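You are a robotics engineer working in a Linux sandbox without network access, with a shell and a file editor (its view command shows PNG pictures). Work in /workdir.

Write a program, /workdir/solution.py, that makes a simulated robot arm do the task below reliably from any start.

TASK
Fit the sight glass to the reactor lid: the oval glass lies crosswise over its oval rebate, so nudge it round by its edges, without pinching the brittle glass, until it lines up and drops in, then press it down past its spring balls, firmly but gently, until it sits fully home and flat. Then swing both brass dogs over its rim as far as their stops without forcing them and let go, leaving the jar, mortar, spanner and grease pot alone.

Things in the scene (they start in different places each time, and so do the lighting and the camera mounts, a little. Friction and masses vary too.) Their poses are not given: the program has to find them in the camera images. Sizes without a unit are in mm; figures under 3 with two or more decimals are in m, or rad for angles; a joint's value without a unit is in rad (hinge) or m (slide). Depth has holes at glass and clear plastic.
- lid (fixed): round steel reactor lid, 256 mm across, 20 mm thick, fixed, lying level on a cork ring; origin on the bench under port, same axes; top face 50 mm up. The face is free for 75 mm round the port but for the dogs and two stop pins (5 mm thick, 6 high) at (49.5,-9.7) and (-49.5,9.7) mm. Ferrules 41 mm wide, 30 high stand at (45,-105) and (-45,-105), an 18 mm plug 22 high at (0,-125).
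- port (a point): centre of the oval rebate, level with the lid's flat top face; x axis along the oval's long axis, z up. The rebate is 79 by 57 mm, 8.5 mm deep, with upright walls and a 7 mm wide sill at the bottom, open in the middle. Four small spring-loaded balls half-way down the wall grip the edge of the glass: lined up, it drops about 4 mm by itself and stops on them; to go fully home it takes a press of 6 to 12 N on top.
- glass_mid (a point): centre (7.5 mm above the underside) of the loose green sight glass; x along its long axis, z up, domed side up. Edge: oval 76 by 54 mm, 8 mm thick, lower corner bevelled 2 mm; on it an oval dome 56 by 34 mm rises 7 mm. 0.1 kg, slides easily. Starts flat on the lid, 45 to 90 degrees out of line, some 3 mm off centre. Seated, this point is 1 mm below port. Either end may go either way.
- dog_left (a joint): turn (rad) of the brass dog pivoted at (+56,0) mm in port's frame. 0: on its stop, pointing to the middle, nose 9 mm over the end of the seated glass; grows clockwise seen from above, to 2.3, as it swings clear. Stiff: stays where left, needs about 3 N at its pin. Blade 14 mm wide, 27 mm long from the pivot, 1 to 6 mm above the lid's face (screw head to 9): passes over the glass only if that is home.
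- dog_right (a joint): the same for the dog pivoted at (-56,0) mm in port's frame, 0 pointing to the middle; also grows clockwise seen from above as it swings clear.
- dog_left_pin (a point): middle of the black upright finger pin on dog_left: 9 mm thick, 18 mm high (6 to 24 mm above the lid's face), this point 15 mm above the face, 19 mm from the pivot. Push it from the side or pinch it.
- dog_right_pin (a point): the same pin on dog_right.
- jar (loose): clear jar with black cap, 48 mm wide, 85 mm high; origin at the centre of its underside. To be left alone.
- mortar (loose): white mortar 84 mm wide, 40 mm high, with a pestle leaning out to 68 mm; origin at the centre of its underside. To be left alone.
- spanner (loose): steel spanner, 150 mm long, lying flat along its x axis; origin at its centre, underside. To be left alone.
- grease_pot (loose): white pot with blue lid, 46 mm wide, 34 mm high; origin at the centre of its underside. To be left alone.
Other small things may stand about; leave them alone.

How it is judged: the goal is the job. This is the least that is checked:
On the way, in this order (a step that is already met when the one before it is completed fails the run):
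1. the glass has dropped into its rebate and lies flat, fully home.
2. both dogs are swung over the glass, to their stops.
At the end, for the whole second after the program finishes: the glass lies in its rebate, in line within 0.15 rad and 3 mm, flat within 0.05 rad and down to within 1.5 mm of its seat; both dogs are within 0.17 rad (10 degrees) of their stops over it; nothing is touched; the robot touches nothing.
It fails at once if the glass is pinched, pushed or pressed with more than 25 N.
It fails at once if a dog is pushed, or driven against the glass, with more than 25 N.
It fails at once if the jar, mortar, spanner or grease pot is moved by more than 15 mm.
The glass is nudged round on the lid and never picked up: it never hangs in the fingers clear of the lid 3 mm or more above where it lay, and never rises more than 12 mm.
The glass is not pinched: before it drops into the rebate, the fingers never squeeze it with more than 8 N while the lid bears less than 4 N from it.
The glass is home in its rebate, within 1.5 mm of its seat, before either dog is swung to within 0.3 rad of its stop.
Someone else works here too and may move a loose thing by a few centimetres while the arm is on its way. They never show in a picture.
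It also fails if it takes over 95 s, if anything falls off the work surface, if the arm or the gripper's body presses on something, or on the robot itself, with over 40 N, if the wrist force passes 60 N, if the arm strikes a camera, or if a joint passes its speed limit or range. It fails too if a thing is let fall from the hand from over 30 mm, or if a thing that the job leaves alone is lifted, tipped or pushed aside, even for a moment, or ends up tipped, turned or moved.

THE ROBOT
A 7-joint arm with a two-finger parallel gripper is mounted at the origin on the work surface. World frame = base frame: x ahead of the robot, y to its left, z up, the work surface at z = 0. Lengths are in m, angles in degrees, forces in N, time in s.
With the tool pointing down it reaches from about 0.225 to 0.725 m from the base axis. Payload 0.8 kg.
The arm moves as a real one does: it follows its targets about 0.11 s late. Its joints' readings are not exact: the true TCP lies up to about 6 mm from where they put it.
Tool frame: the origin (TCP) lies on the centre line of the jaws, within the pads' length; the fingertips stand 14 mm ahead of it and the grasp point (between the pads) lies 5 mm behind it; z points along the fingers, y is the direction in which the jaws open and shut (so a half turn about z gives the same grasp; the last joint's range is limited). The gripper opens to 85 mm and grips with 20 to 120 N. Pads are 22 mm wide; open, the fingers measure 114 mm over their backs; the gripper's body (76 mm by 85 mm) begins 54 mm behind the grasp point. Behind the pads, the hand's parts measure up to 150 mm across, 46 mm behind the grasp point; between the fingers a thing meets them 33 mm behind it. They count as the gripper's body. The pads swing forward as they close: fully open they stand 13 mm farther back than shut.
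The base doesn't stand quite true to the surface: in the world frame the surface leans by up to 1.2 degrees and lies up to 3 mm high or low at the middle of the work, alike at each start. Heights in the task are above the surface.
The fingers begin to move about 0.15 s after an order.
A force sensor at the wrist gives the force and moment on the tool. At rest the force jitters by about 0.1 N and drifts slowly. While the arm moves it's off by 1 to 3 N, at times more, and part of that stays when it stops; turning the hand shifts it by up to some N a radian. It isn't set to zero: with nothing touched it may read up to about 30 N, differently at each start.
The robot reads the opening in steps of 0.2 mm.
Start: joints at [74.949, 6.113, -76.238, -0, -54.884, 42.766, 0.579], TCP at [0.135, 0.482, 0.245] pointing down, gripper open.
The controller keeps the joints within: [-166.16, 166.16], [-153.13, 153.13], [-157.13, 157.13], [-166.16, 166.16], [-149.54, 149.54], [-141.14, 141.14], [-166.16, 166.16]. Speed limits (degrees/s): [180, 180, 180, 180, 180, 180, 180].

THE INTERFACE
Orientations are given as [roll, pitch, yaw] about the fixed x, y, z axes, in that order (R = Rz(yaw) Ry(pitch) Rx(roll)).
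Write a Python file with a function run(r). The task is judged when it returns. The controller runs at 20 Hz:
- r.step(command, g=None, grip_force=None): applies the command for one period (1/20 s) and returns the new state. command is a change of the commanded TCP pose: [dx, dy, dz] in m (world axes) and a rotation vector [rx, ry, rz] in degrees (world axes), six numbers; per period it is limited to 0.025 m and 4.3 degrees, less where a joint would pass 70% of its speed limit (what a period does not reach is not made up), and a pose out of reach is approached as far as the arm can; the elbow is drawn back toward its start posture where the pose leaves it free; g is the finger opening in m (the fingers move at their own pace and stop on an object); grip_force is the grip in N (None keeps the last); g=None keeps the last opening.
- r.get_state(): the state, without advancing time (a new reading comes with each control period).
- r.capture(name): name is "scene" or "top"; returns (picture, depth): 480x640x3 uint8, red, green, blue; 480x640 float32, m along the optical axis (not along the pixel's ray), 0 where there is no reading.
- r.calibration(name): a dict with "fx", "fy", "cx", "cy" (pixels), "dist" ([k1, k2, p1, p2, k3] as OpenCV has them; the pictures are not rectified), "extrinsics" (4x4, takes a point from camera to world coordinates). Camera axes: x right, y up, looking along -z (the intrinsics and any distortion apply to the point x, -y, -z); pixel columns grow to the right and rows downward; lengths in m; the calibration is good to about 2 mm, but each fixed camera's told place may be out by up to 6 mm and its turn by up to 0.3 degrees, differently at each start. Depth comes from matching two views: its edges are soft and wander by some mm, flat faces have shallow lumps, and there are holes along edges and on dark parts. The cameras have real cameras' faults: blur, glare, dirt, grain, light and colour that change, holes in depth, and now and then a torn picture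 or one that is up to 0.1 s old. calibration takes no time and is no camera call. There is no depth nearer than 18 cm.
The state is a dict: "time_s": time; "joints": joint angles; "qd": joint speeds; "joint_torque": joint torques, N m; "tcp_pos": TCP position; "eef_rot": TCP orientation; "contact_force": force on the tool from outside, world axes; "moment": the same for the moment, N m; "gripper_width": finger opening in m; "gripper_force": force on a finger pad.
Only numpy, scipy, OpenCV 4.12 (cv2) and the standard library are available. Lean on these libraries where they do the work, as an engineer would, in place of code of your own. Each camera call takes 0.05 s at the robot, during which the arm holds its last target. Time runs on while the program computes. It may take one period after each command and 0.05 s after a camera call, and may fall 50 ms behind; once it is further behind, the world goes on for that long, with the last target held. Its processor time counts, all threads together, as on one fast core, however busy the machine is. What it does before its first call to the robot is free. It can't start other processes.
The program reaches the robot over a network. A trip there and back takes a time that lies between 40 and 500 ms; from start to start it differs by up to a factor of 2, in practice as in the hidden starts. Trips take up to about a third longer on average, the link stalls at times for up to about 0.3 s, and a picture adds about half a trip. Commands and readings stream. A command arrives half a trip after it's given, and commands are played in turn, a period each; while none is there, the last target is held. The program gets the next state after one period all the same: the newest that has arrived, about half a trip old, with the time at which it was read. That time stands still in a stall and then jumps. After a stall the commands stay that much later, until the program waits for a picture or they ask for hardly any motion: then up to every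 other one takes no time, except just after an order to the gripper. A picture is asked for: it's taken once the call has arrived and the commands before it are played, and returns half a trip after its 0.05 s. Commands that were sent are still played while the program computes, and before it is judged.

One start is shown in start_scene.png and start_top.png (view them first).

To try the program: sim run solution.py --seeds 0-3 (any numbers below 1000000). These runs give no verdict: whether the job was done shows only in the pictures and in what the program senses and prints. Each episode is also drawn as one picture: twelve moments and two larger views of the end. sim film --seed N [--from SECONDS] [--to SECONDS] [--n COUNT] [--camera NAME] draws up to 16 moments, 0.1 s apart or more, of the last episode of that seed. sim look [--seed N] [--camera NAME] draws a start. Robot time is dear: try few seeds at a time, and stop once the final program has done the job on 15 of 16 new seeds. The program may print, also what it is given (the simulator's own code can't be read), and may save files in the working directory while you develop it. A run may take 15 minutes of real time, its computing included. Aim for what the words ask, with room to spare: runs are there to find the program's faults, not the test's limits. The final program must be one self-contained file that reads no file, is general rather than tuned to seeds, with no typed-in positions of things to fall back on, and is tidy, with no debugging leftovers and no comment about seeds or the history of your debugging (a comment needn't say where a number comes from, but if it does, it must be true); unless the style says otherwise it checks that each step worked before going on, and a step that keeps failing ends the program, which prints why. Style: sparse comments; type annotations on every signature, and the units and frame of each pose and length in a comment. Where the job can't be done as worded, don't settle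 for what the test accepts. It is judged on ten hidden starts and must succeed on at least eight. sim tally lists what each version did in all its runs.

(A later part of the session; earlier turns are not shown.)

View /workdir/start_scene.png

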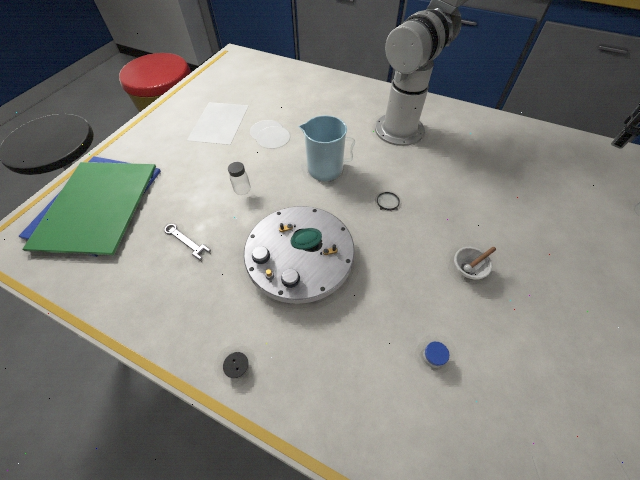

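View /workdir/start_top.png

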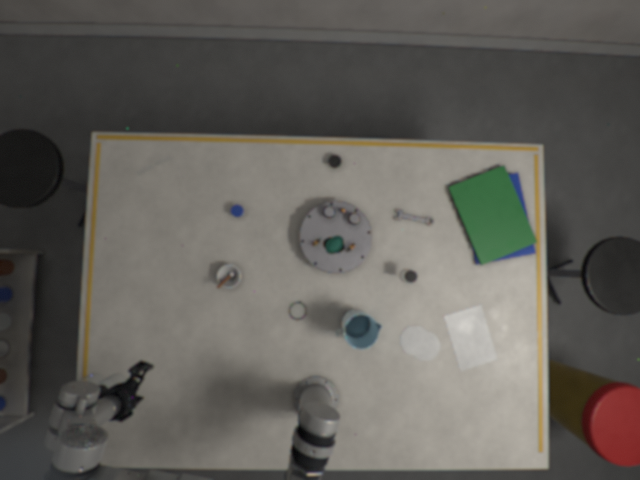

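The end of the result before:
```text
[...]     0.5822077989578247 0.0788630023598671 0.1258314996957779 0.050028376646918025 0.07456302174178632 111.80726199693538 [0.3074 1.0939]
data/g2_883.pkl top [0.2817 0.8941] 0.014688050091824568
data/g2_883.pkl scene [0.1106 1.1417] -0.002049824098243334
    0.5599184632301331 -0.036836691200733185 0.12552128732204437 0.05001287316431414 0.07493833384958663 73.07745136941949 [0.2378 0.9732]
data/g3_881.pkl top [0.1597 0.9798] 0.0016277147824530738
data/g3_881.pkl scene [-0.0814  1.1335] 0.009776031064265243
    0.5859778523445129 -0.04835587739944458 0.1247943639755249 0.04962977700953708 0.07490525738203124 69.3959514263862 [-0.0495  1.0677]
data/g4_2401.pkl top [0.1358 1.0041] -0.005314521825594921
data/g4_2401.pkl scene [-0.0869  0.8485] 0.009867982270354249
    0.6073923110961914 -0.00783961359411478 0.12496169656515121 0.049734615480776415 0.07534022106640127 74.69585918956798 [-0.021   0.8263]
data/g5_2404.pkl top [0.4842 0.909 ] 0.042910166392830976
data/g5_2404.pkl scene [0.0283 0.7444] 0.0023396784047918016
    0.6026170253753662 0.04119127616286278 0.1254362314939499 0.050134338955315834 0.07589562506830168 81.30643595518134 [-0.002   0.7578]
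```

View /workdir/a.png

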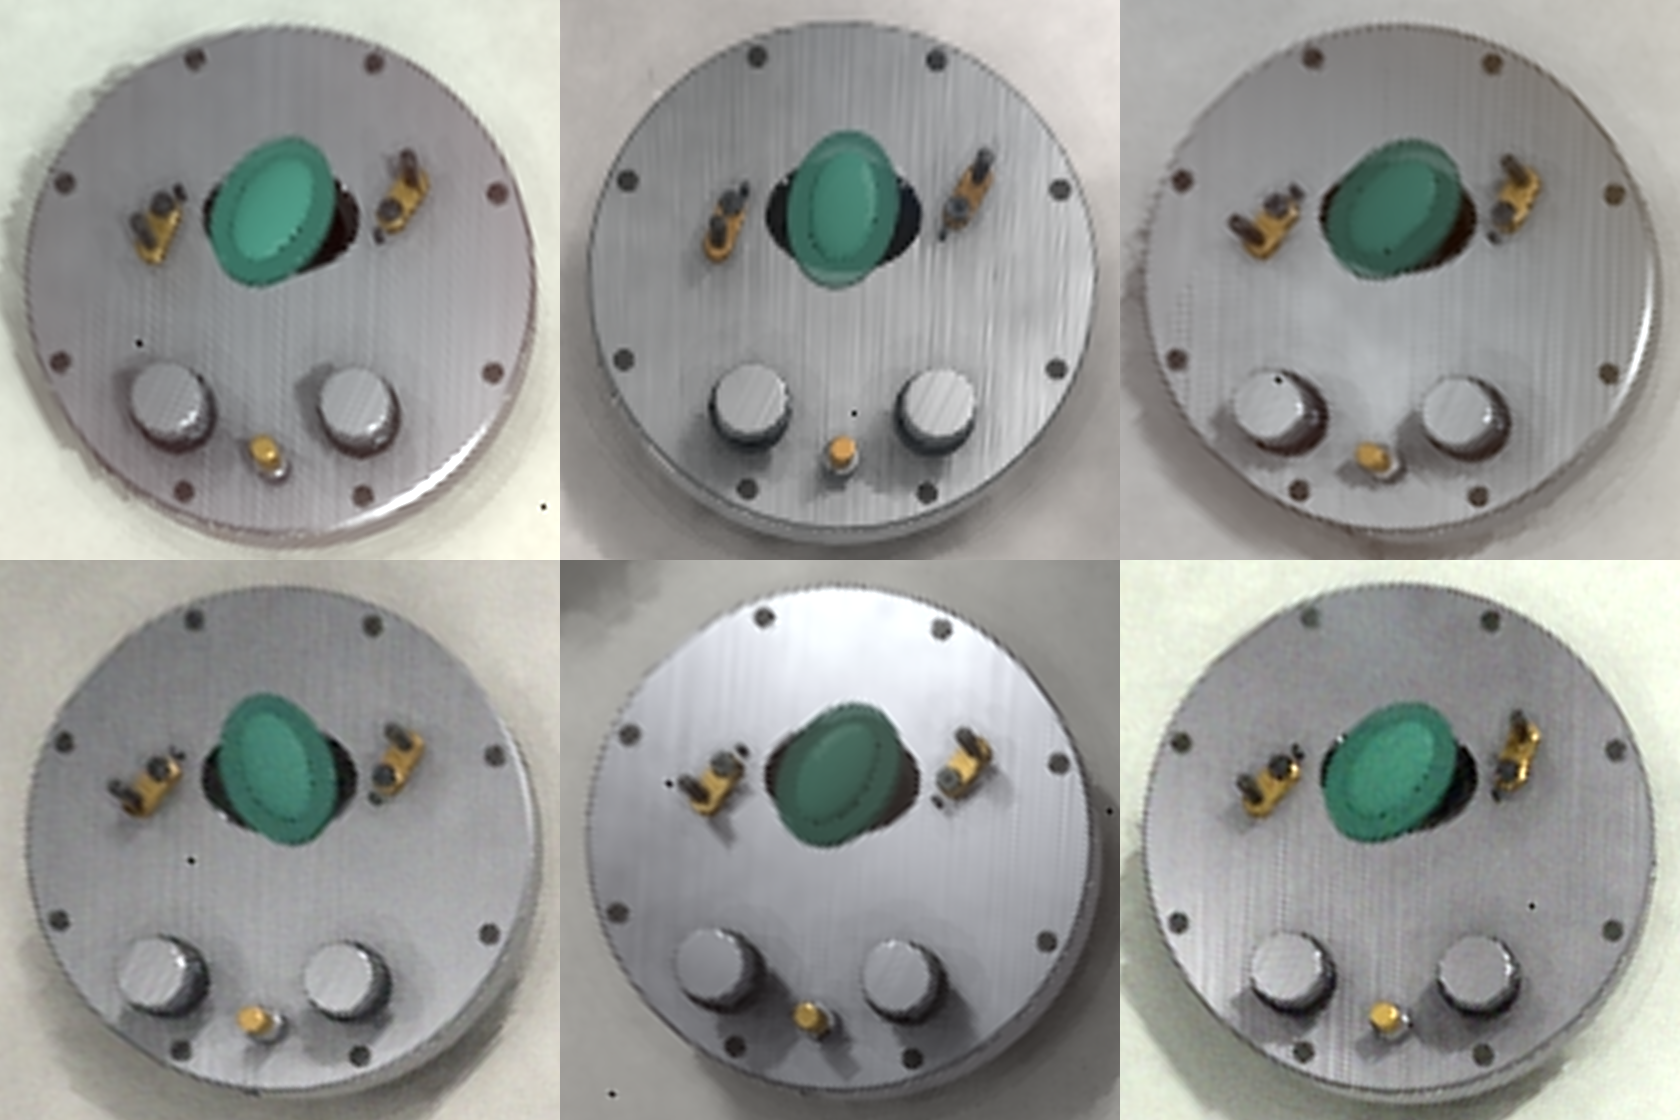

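```bash
cd /workdir; cat > vis.py <<'E'
"""Seat the oval sight glass in the reactor lid and swing both dogs over it.

Lengths are in m, angles in rad, forces in N, unless a name says otherwise.
"Port frame": origin at the centre of the rebate on the lid's face, x along the oval, z up.
Poses are 4x4 matrices.
"""
from dataclasses import dataclass
from typing import Any, Callable

import cv2
import numpy as np
from scipy import ndimage
from scipy.optimize import least_squares
from scipy.spatial.transform import Rotation

Array = np.ndarray

# Lid, port frame (m). The lid's centre and its bolt circle were measured in pictures.
LID_HEIGHT = 0.050
LID_RADIUS = 0.128
LID_CENTRE = np.array([0.0, -0.030, 0.0])
BOLT_CIRCLE = 0.117
BOLT_HOLE_RADIUS = 0.005
FERRULES = np.array([[0.045, -0.105, 0.0], [-0.045, -0.105, 0.0]])
FERRULE_WIDTH = 0.041
FERRULE_HEIGHT = 0.030

# Glass (m): half axes, and heights above its underside.
GLASS_A, GLASS_B = 0.038, 0.027
GLASS_BEVEL, GLASS_EDGE, GLASS_TOP = 0.002, 0.008, 0.015
# Height of its underside in the port frame (m).
ON_LID, ON_BALLS, HOME = 0.0, -0.004, -0.0085

# Dogs (m); side +1 is the dog at +x in the port frame.
DOG_PIVOT = 0.056
PIN_ARM = 0.019
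PIN_RADIUS = 0.0045

PIXEL = 0.0005  # m per pixel of a rectified view


class Failure(Exception):
    """A step that did not work."""


def unit(angle: float | Array) -> Array:
    """Level unit vector(s) at an angle (rad) from x."""
    return np.stack([np.cos(angle), np.sin(angle), np.zeros_like(angle)], axis=-1)


def wrap_half(angle: float) -> float:
    """The same line's direction in [-pi/2, pi/2)."""
    return (angle + np.pi / 2) % np.pi - np.pi / 2


def pose_of(rotation: Rotation, origin: Array) -> Array:
    pose = np.eye(4)
    pose[:3, :3], pose[:3, 3] = rotation.as_matrix(), origin
    return pose


def apply(pose: Array, points: Array) -> Array:
    return points @ pose[:3, :3].T + pose[:3, 3]


def dog_heading(side: int, turn: float) -> float:
    """Direction (rad, port frame) of a dog's blade at a turn (rad) from its stop."""
    return (np.pi if side > 0 else 0.0) - turn


def dog_point(side: int, turn: float, reach: float) -> Array:
    """Point (m, port frame, on the face) at a reach (m) along a dog's blade."""
    return np.array([side * DOG_PIVOT, 0.0, 0.0]) + reach * unit(dog_heading(side, turn))


class Camera:
    """The scene camera. Its "world" is the world frame as its calibration tells it."""

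    def __init__(self, r: Any) -> None:
        self.r = r
        c = r.calibration("scene")
        self.matrix = np.array([[c["fx"], 0, c["cx"]], [0, c["fy"], c["cy"]], [0, 0, 1]])
        self.dist = np.asarray(c["dist"], float)
        self.pose = np.asarray(c["extrinsics"]) @ np.diag([1.0, -1.0, -1.0, 1.0])  # OpenCV axes to world

    def shoot(self, count: int = 3) -> tuple[Array, list[Array]]:
        """Median picture, which drops a torn or stale frame, and the depth maps (m)."""
        frames = [self.r.capture("scene") for _ in range(count)]
        stack = [picture for picture, _ in frames]
        low, high = np.minimum.reduce(stack), np.maximum.reduce(stack)
        picture = (np.sum(stack, axis=0, dtype=np.float32) - low - high) / (count - 2)
        return picture, [depth for _, depth in frames]

    def cloud(self, depths: list[Array]) -> Array:
        """World points (m) of every other pixel that has a depth reading."""
        depth = np.median([d[::2, ::2] for d in depths], axis=0)
        rows, cols = np.nonzero(depth)
        pixels = 2.0 * np.stack([cols, rows], axis=-1)
        rays = cv2.undistortPoints(pixels[:, None], self.matrix, self.dist)[:, 0]
        return apply(self.pose, np.c_[rays, np.ones(len(rays))] * depth[rows, cols, None])

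    def project(self, points: Array) -> Array:
        """Pixels of world points (m)."""
        local = apply(np.linalg.inv(self.pose), points).reshape(-1, 3)
        pixels, _ = cv2.projectPoints(local, np.zeros(3), np.zeros(3), self.matrix, self.dist)
        return pixels.reshape(*points.shape[:-1], 2)


class FaceView:
    """A picture rectified onto a square of the lid's face; centre and half width in m, port frame."""

    def __init__(self, camera: Camera, picture: Array, port: Array, centre: Array, half: float) -> None:
        self.corner = centre[:2] - half
        self.eye = apply(np.linalg.inv(port), camera.pose[:3, 3])
        size = int(round(2 * half / PIXEL)) + 1
        square = np.float32([[0, 0], [1, 0], [1, 1], [0, 1]]) * (size - 1)
        seen = camera.project(apply(port, np.c_[self.corner + square * PIXEL, np.zeros(4)]))
        warp = cv2.getPerspectiveTransform(square, seen.astype(np.float32))
        rgb = cv2.warpPerspective(picture, warp, (size, size), flags=cv2.INTER_CUBIC | cv2.WARP_INVERSE_MAP)
        self.rgb = rgb / np.maximum(np.median(rgb[::4, ::4].reshape(-1, 3), axis=0), 1.0)  # steel is (1, 1, 1)

    def flatten(self, points: Array) -> Array:
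        """Where on the face (x, y) points appear; m, port frame."""
        scale = self.eye[2] / (self.eye[2] - points[..., 2:])
        return self.eye[:2] + (points[..., :2] - self.eye[:2]) * scale

    def to_pixels(self, points: Array) -> Array:
        return (self.flatten(points) - self.corner) / PIXEL

    def to_face(self, pixels: Array) -> Array:
        return self.corner + np.asarray(pixels) * PIXEL


def fit_plane(points: Array) -> Array:
    """(a, b, c) of the bench z = a x + b y + c, from world points (m)."""
    rows = np.c_[points[:, :2], np.ones(len(points))]
    plane = np.array([0.0, 0.0, np.median(points[:, 2])])
    for tolerance in (0.02, 0.01, 0.005, 0.004):
        near = np.abs(rows @ plane - points[:, 2]) < tolerance
        plane = np.linalg.lstsq(rows[near], points[near, 2], rcond=None)[0]
    return plane


def rough_port(points: Array) -> Array:
    """Port pose (camera's world) from the lid's disc and its ferrules in a point cloud (m)."""
    reach = np.hypot(points[:, 0], points[:, 1])
    points = points[(reach > 0.15) & (reach < 0.85) & (points[:, 0] > 0) & (np.abs(points[:, 2]) < 0.15)]
    plane = fit_plane(points)
    height = points[:, 2] - points[:, :2] @ plane[:2] - plane[2] - LID_HEIGHT

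    cell = 0.004
    face = points[np.abs(height) < 0.006, :2]
    if len(face) < 500:
        raise Failure("no lid in the depth picture")
    corner = face.min(axis=0) - LID_RADIUS
    cells = ((face - corner) / cell).astype(int)
    size = 2 * int(LID_RADIUS / cell) + 1
    grid = np.zeros(cells.max(axis=0) + size, np.float32)
    grid[cells[:, 0], cells[:, 1]] = 1
    disc = cv2.getStructuringElement(cv2.MORPH_ELLIPSE, (size, size)).astype(np.float32)
    votes = cv2.filter2D(grid, -1, disc, borderType=cv2.BORDER_CONSTANT)
    centre = corner + (np.array(np.unravel_index(votes.argmax(), votes.shape)) + 0.5) * cell

    on_lid = np.linalg.norm(points[:, :2] - centre, axis=1) < LID_RADIUS
    tops = points[on_lid & (np.abs(height - FERRULE_HEIGHT) < 0.005), :2] - centre
    if len(tops) < 20:
        raise Failure("no ferrules on the lid")
    yaws = np.radians(np.arange(360))
    spots = (FERRULES - LID_CENTRE) @ [1, 1j, 0] * np.exp(1j * yaws)[:, None]
    gaps = np.abs(spots[..., None] - tops @ [1, 1j]).min(axis=1)
    yaw = yaws[np.minimum(gaps, FERRULE_WIDTH / 1.5).__pow__(2).sum(axis=1).argmin()]

    rotation = Rotation.from_rotvec([plane[1], -plane[0], 0]) * Rotation.from_euler("z", yaw)
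    middle = np.r_[centre, centre @ plane[:2] + plane[2] + LID_HEIGHT]
    return pose_of(rotation, middle - rotation.apply(LID_CENTRE))


def find_bolt_hole(camera: Camera, picture: Array, port: Array, hole: Array, search: float) -> Array:
    """Pixel of the dark spot within a search distance (m) of a hole (m, port frame)."""
    margin = int(1.6 * BOLT_HOLE_RADIUS / PIXEL)
    view = FaceView(camera, picture, port, hole, search + margin * PIXEL)
    radius = np.hypot(*np.mgrid[-margin:margin + 1, -margin:margin + 1]) * PIXEL
    template = cv2.GaussianBlur((radius > BOLT_HOLE_RADIUS).astype(np.float32), (0, 0), 2)
    grey = np.minimum(view.rgb.mean(axis=2), 1.1).astype(np.float32)
    match = cv2.matchTemplate(grey, template, cv2.TM_CCOEFF_NORMED)
    peak = np.clip(match - match.max() + 0.05, 0, None)
    labels, _ = ndimage.label(peak)
    row, col = ndimage.center_of_mass(peak, labels, labels.flat[match.argmax()])
    return camera.project(apply(port, np.r_[view.to_face([col + margin, row + margin]), 0.0]))


def refine_port(camera: Camera, picture: Array, port: Array, search: float) -> tuple[Array, int]:
    """Port pose (camera's world) fitted to the bolt holes, and how many of them agree."""
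    holes = LID_CENTRE + BOLT_CIRCLE * unit(np.pi / 8 + np.arange(8) * np.pi / 4)
    seen = np.array([find_bolt_hole(camera, picture, port, hole, search) for hole in holes])

    def moved(x: Array) -> Array:
        return port @ pose_of(Rotation.from_euler("z", x[3] / 100), x[:3] / 1000)

    def misfit(x: Array) -> Array:
        return (camera.project(apply(moved(x), holes)) - seen).ravel()

    fit = least_squares(misfit, np.zeros(4), loss="soft_l1", f_scale=0.3)
    fit = least_squares(misfit, fit.x, loss="cauchy", f_scale=0.3)
    return moved(fit.x), int(np.sum(np.linalg.norm(fit.fun.reshape(-1, 2), axis=1) < 0.7))


def find_port(camera: Camera, picture: Array, depths: list[Array]) -> Array:
    """Port pose in the camera's world."""
    port = rough_port(camera.cloud(depths))
    for search in (0.014, 0.005):
        port, agreeing = refine_port(camera, picture, port, search)
    if agreeing < 6:
        raise Failure("the lid's bolt holes do not fit")
    return port


@dataclass
class Glass:
    centre: Array  # m, port frame, on the face
    yaw: float  # rad, long axis from the port's x axis


def find_glass(view: FaceView, underside: float) -> Glass:
    """Fit the green outline, taking the glass to lie flat at a height (m, port frame)."""
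    green = cv2.GaussianBlur(view.rgb[..., 1] - view.rgb[..., 0], (0, 0), 1.5)
    level = np.sort(green[::2, ::2], axis=None)[-int(0.6 * np.pi * GLASS_A * GLASS_B / (2 * PIXEL) ** 2)]
    mask = cv2.morphologyEx((green > 0.45 * level).astype(np.uint8), cv2.MORPH_OPEN, np.ones((9, 9), np.uint8))
    contours, _ = cv2.findContours(mask, cv2.RETR_EXTERNAL, cv2.CHAIN_APPROX_NONE)
    if level < 0.08 or not contours:
        raise Failure("no glass on the lid")
    outline = max(contours, key=cv2.contourArea)[:, 0]
    directions = unit(np.linspace(0, 2 * np.pi, 48, endpoint=False))[:, :2].T
    extent = (view.to_face(outline) @ directions).max(axis=0)
    oval = unit(np.linspace(0, 2 * np.pi, 90, endpoint=False)) * [GLASS_A, GLASS_B, 0]
    top = underside + GLASS_EDGE
    edge = np.r_[oval + [0, 0, top], oval + [0, 0, min(max(underside + GLASS_BEVEL, 0.0), top)]]

    def misfit(x: Array) -> Array:
        points = Rotation.from_euler("z", x[2]).apply(edge) + [x[0] / 1000, x[1] / 1000, 0]
        return 1000 * ((view.flatten(points) @ directions).max(axis=0) - extent) + x[3]

    middle, _, degrees = cv2.fitEllipse(outline)
    start = [*(1000 * view.to_face(middle)), np.radians(degrees + 90), 0.0]
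    fit = least_squares(misfit, start, loss="soft_l1", f_scale=0.4)
    print('   glassfit', np.round([level, fit.x[3], np.std(fit.fun)], 2))
    if abs(fit.x[3]) > 2.5 or np.std(fit.fun) > 1.2:
        raise Failure("the green outline is not the glass's")
    return Glass(np.r_[fit.x[:2] / 1000, 0.0], wrap_half(fit.x[2]))


def find_dog(view: FaceView, side: int) -> float:
    """A dog's turn (rad): the one whose drawing best matches the brass blade and the black pin."""
    ring = unit(np.linspace(0, 2 * np.pi, 16, endpoint=False))
    pivot = dog_point(side, 0.0, 0.0)
    half = 80
    corner = np.round(view.to_pixels(pivot)).astype(int) - half
    rgb = view.rgb[corner[1]:corner[1] + 2 * half, corner[0]:corner[0] + 2 * half]
    brass = np.clip(np.minimum(rgb[..., 0], 1.5 * rgb[..., 1]) - rgb[..., 2] - 0.05, 0, 0.4) / 0.4
    black = np.clip(0.75 - rgb.max(axis=2), 0, 0.4) / 0.4

    def draw(centres: list[Array], radius: float, heights: tuple[float, float]) -> Array:
        points = np.concatenate([c + radius * ring + [0, 0, z] for c in centres for z in heights])
        hull = cv2.convexHull(np.round(16 * (view.to_pixels(points) - corner)).astype(np.int32))
        return cv2.fillConvexPoly(np.zeros(rgb.shape[:2], np.uint8), hull, 1, shift=4) > 0

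    screw = draw([pivot], 0.005, (0.006, 0.009))

    def score(turn: float) -> float:
        pin = draw([dog_point(side, turn, PIN_ARM)], PIN_RADIUS, (0.006, 0.024))
        blade = draw([pivot, dog_point(side, turn, 0.020)], 0.007, (0.001, 0.006)) & ~pin & ~screw
        return float(brass[blade].sum() + 0.5 * (black - brass)[pin].sum())

    coarse = max(np.arange(-0.2, 2.55, 0.1), key=score)
    turns = coarse + np.arange(-0.1, 0.11, 0.02)
    scores = [score(turn) for turn in turns]
    print('   dogfit', max(scores))
    if max(scores) < 150:
        raise Failure("a dog is not to be seen")
    return float(turns[np.argmax(scores)])
E
cat > v3.py <<'E'
import pickle,glob,time
from vis import *
np.set_printoptions(precision=4,suppress=True)
class R:
    def __init__(s,d): s.d=d;s.i=0
    def calibration(s,n): return s.d['cal'][n]
    def capture(s,n): s.i+=1; return s.d[n][s.i%len(s.d[n])]
def overlay(v,g,dogs,u=0,k=2):
    o=cv2.resize(np.clip(v.rgb*150,0,255).astype(np.uint8)[...,::-1],None,fx=k,fy=k)
    def pl(P,c): 
        for p in (v.to_pixels(P)+.5)*k-.5: cv2.circle(o,tuple(np.round(p).astype(int)),0,c,-1)
    t=unit(np.linspace(0,6.283,60))
    pl(t*[.0395,.0285,0],(255,255,0))
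    if g:
      for z in(.002,.008): pl(Rotation.from_euler('z',g.yaw).apply(t*[.038,.027,0])+g.centre+[0,0,z+u],(0,0,255))
    for s,a in zip((1,-1),dogs):
        pl(dog_point(s,a,.019)+t*.0045+[0,0,.024],(0,255,255));pl(dog_point(s,a,0)+t*.005+[0,0,.009],(0,255,255));pl(dog_point(s,a,.02)+t*.007+[0,0,.006],(255,0,255))
        pl(np.array([s*.0495,-s*.0097,.006])+t*.0025,(0,255,0))
    return o[::-1]
if __name__=='__main__':
  outs=[]
  for f in sorted(glob.glob('data/g*')):
    c=Camera(R(pickle.load(open(f,'rb')))); t=time.time()
    im,D=c.shoot(); p0=rough_port(c.cloud(D)); p=find_port(c,im,D); t1=time.time()
    print(f,p[:3,3],(p-p0)[:3,3]*1000,Rotation.from_matrix(p[:3,:3]).as_euler('xyz',degrees=True),refine_port(c,im,p,.005)[1])
    holes = LID_CENTRE + BOLT_CIRCLE * unit(np.pi / 8 + np.arange(8) * np.pi / 4)
    seen = np.array([find_bolt_hole(c, im, p, h, .005) for h in holes])
    ok,rv,tv=cv2.solvePnP(holes,seen,c.matrix,c.dist); q=c.pose@pose_of(Rotation.from_rotvec(rv.ravel()),tv.ravel())
    print('   res',np.std(c.project(apply(p,holes))-seen),'normal',np.degrees(p[:2,2]),np.degrees(q[:2,2]))
    t2=time.time();v=FaceView(c,im,p,np.zeros(3),.11); g=find_glass(v,0); dogs=[find_dog(v,s) for s in(1,-1)]
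    print('   ',g.centre*1000,np.degrees(g.yaw),dogs,t1-t,time.time()-t2)
    outs.append(overlay(v,g,dogs)[200:-200])
  cv2.imwrite('a.png',np.vstack([np.hstack(outs[i:i+2]) for i in(0,2,4)]))
E
python3 v3.py
```

View /workdir/a.png

```text
data/g0_887.pkl [ 0.5208 -0.0424  0.0497] [-4.0482  1.5336  0.1353] [-0.2914 -0.7928 93.834 ] 8
   res 0.06110170933167356 normal [-0.2378 -0.8105] [-0.3644 -0.7882]
   glassfit [ 0.39 -0.57  0.26]
   dogfit 1046.2423095703125
   dogfit 1120.251220703125
    [-2.429  -0.8082  0.    ] 59.06814144663119 [2.12, 1.98] 0.1238718032836914 0.03206610679626465
data/g1_879.pkl [0.5511 0.0679 0.0506] [-1.7278  0.5625 -0.0575] [ -0.509   -0.8702 110.5642] 8
   res 0.060277990682116166 normal [-0.1709 -0.9934] [-0.2742 -1.161 ]
   glassfit [ 0.29 -0.79  0.65]
   dogfit 652.8104248046875
   dogfit 753.4354248046875
    [-0.8497  0.1644  0.    ] 81.51150305427032 [2.1, 1.94] 0.0987863540649414 0.03402900695800781
data/g2_883.pkl [ 0.5294 -0.029   0.0474] [-2.5619  0.5657  0.1177] [ 0.2615 -1.1204 71.2303] 8
   res 0.023006236463450215 normal [-0.1129 -1.1449] [-0.0419 -1.1547]
   glassfit [ 0.21 -0.99  0.27]
   dogfit 1110.0267333984375
   dogfit 1236.12841796875
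    [0.5754 1.5609 0.    ] 50.09589698758029 [1.9800000000000002, 2.2] 0.09680008888244629 0.02803659439086914
data/g3_881.pkl [ 0.5547 -0.0394  0.0554] [-2.5078 -4.164  -3.7161] [ 0.5125 -1.0098 67.6085] 8
   res 0.08370197992522395 normal [ 0.0892 -1.1288] [ 0.0282 -0.8551]
   glassfit [ 0.32 -0.26  0.47]
   dogfit 1097.0411376953125
   dogfit 1120.9132080078125
    [2.1638 2.3814 0.    ] -70.53279385537182 [2.06, 2.28] 0.09861898422241211 0.029595613479614258
data/g4_2401.pkl [0.5758 0.0002 0.0558] [-2.1926 -2.0388 -4.0722] [ 0.3474 -0.7845 70.8757] 8
   res 0.09093774950778218 normal [ 0.0712 -0.855 ] [ 0.1319 -0.5337]
   glassfit [ 0.15 -0.68  0.52]
   dogfit 894.6649780273438
   dogfit 1015.8414306640625
    [-0.0119  0.0074  0.    ] 61.1496164376818 [2.14, 2.22] 0.08802247047424316 0.027714252471923828
data/g5_2404.pkl [0.572  0.0451 0.0551] [-0.0464  2.834   2.2551] [ 0.1068 -0.7289 80.3578] 8
   res 0.06555775576984367 normal [-0.0168 -0.7365] [ 0.1048 -0.6165]
   glassfit [ 0.38 -0.48  0.38]
   dogfit 1032.602783203125
   dogfit 1247.8333740234375
    [-2.5613 -0.6548  0.    ] 47.8106481104517 [1.9200000000000002, 2.34] 0.08408617973327637 0.026529788970947266
```

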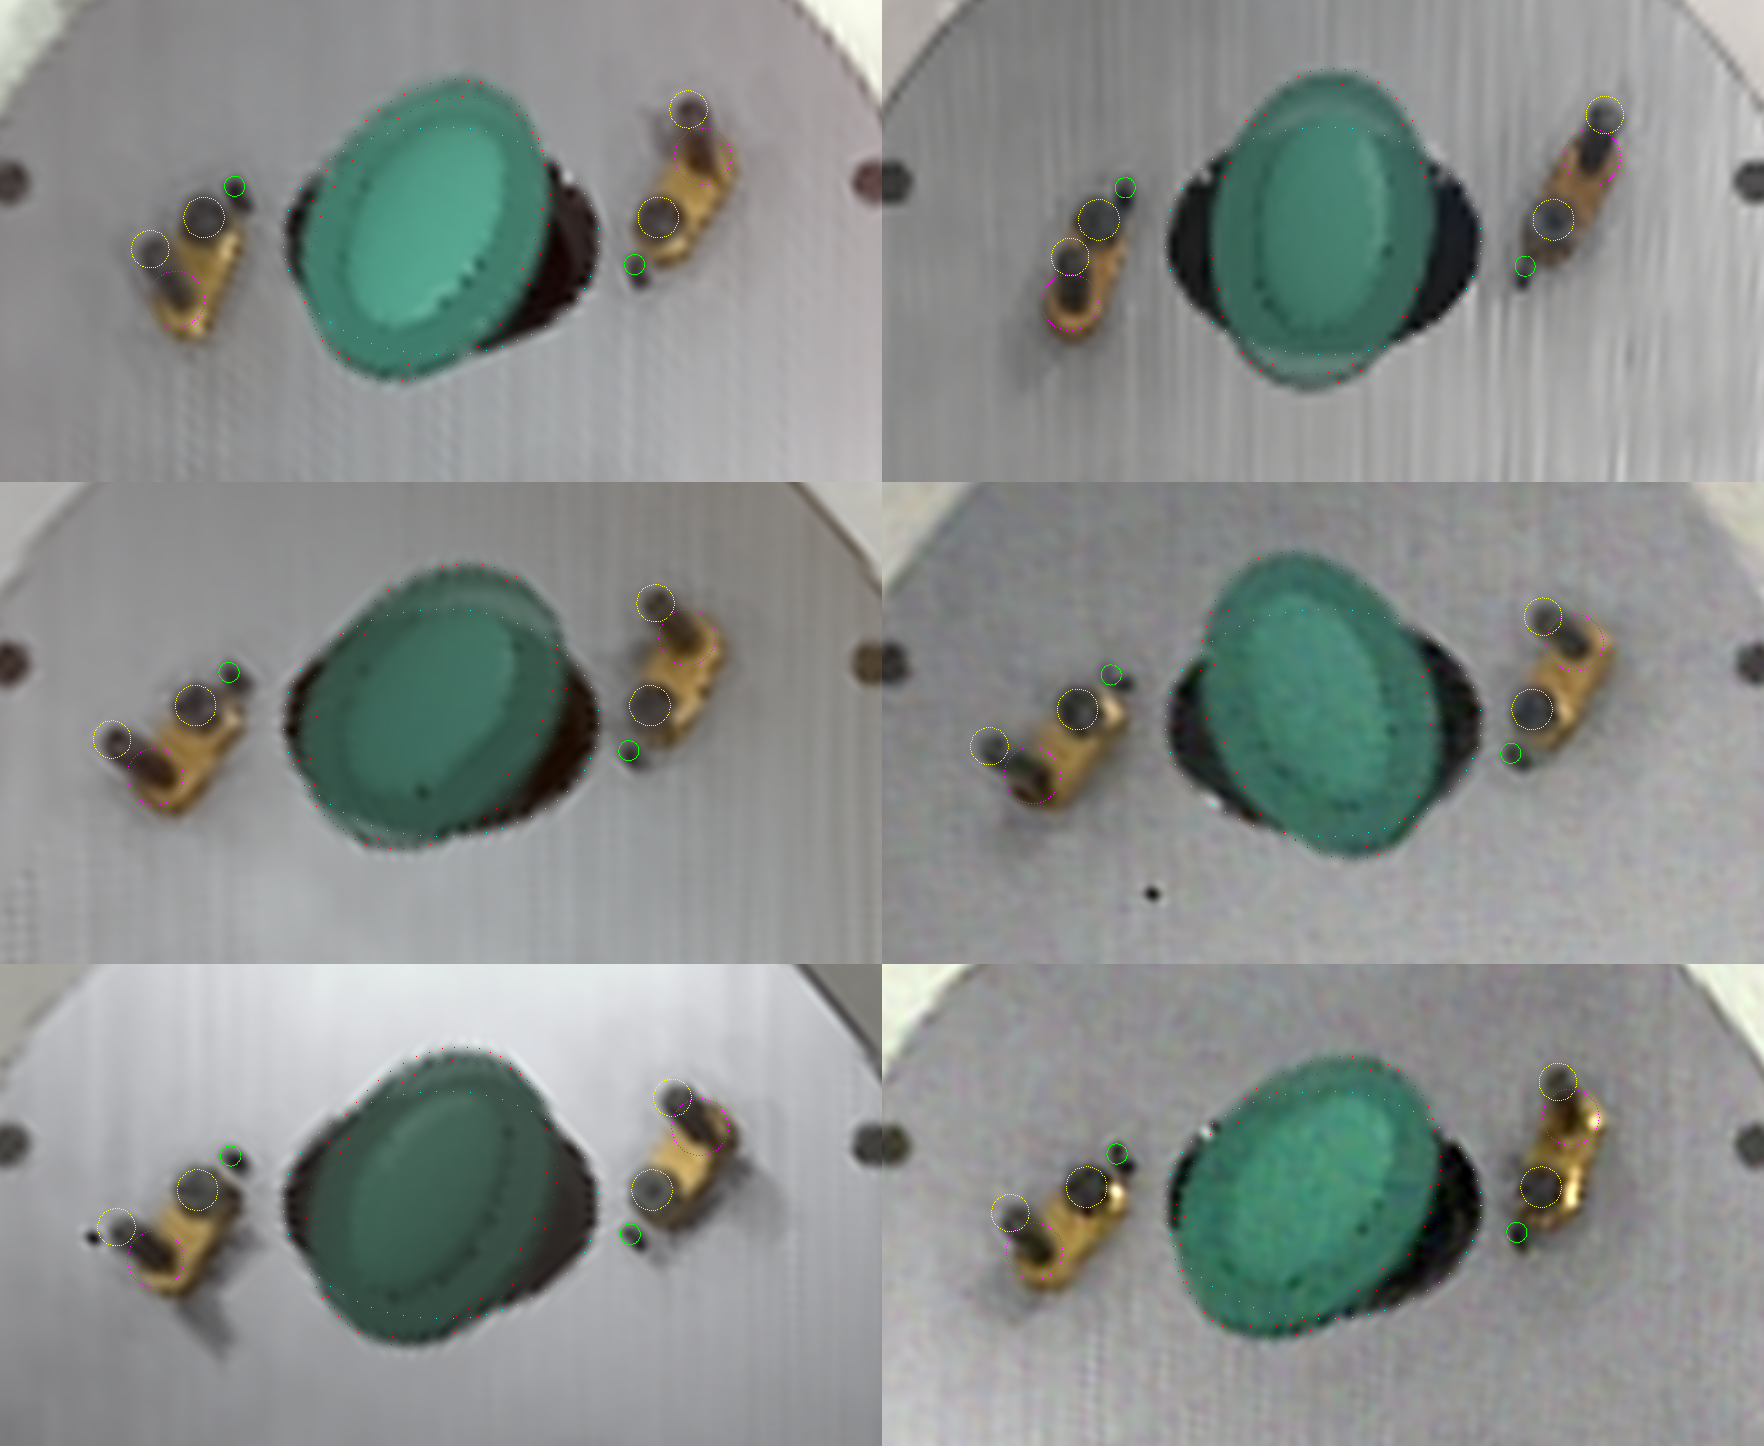

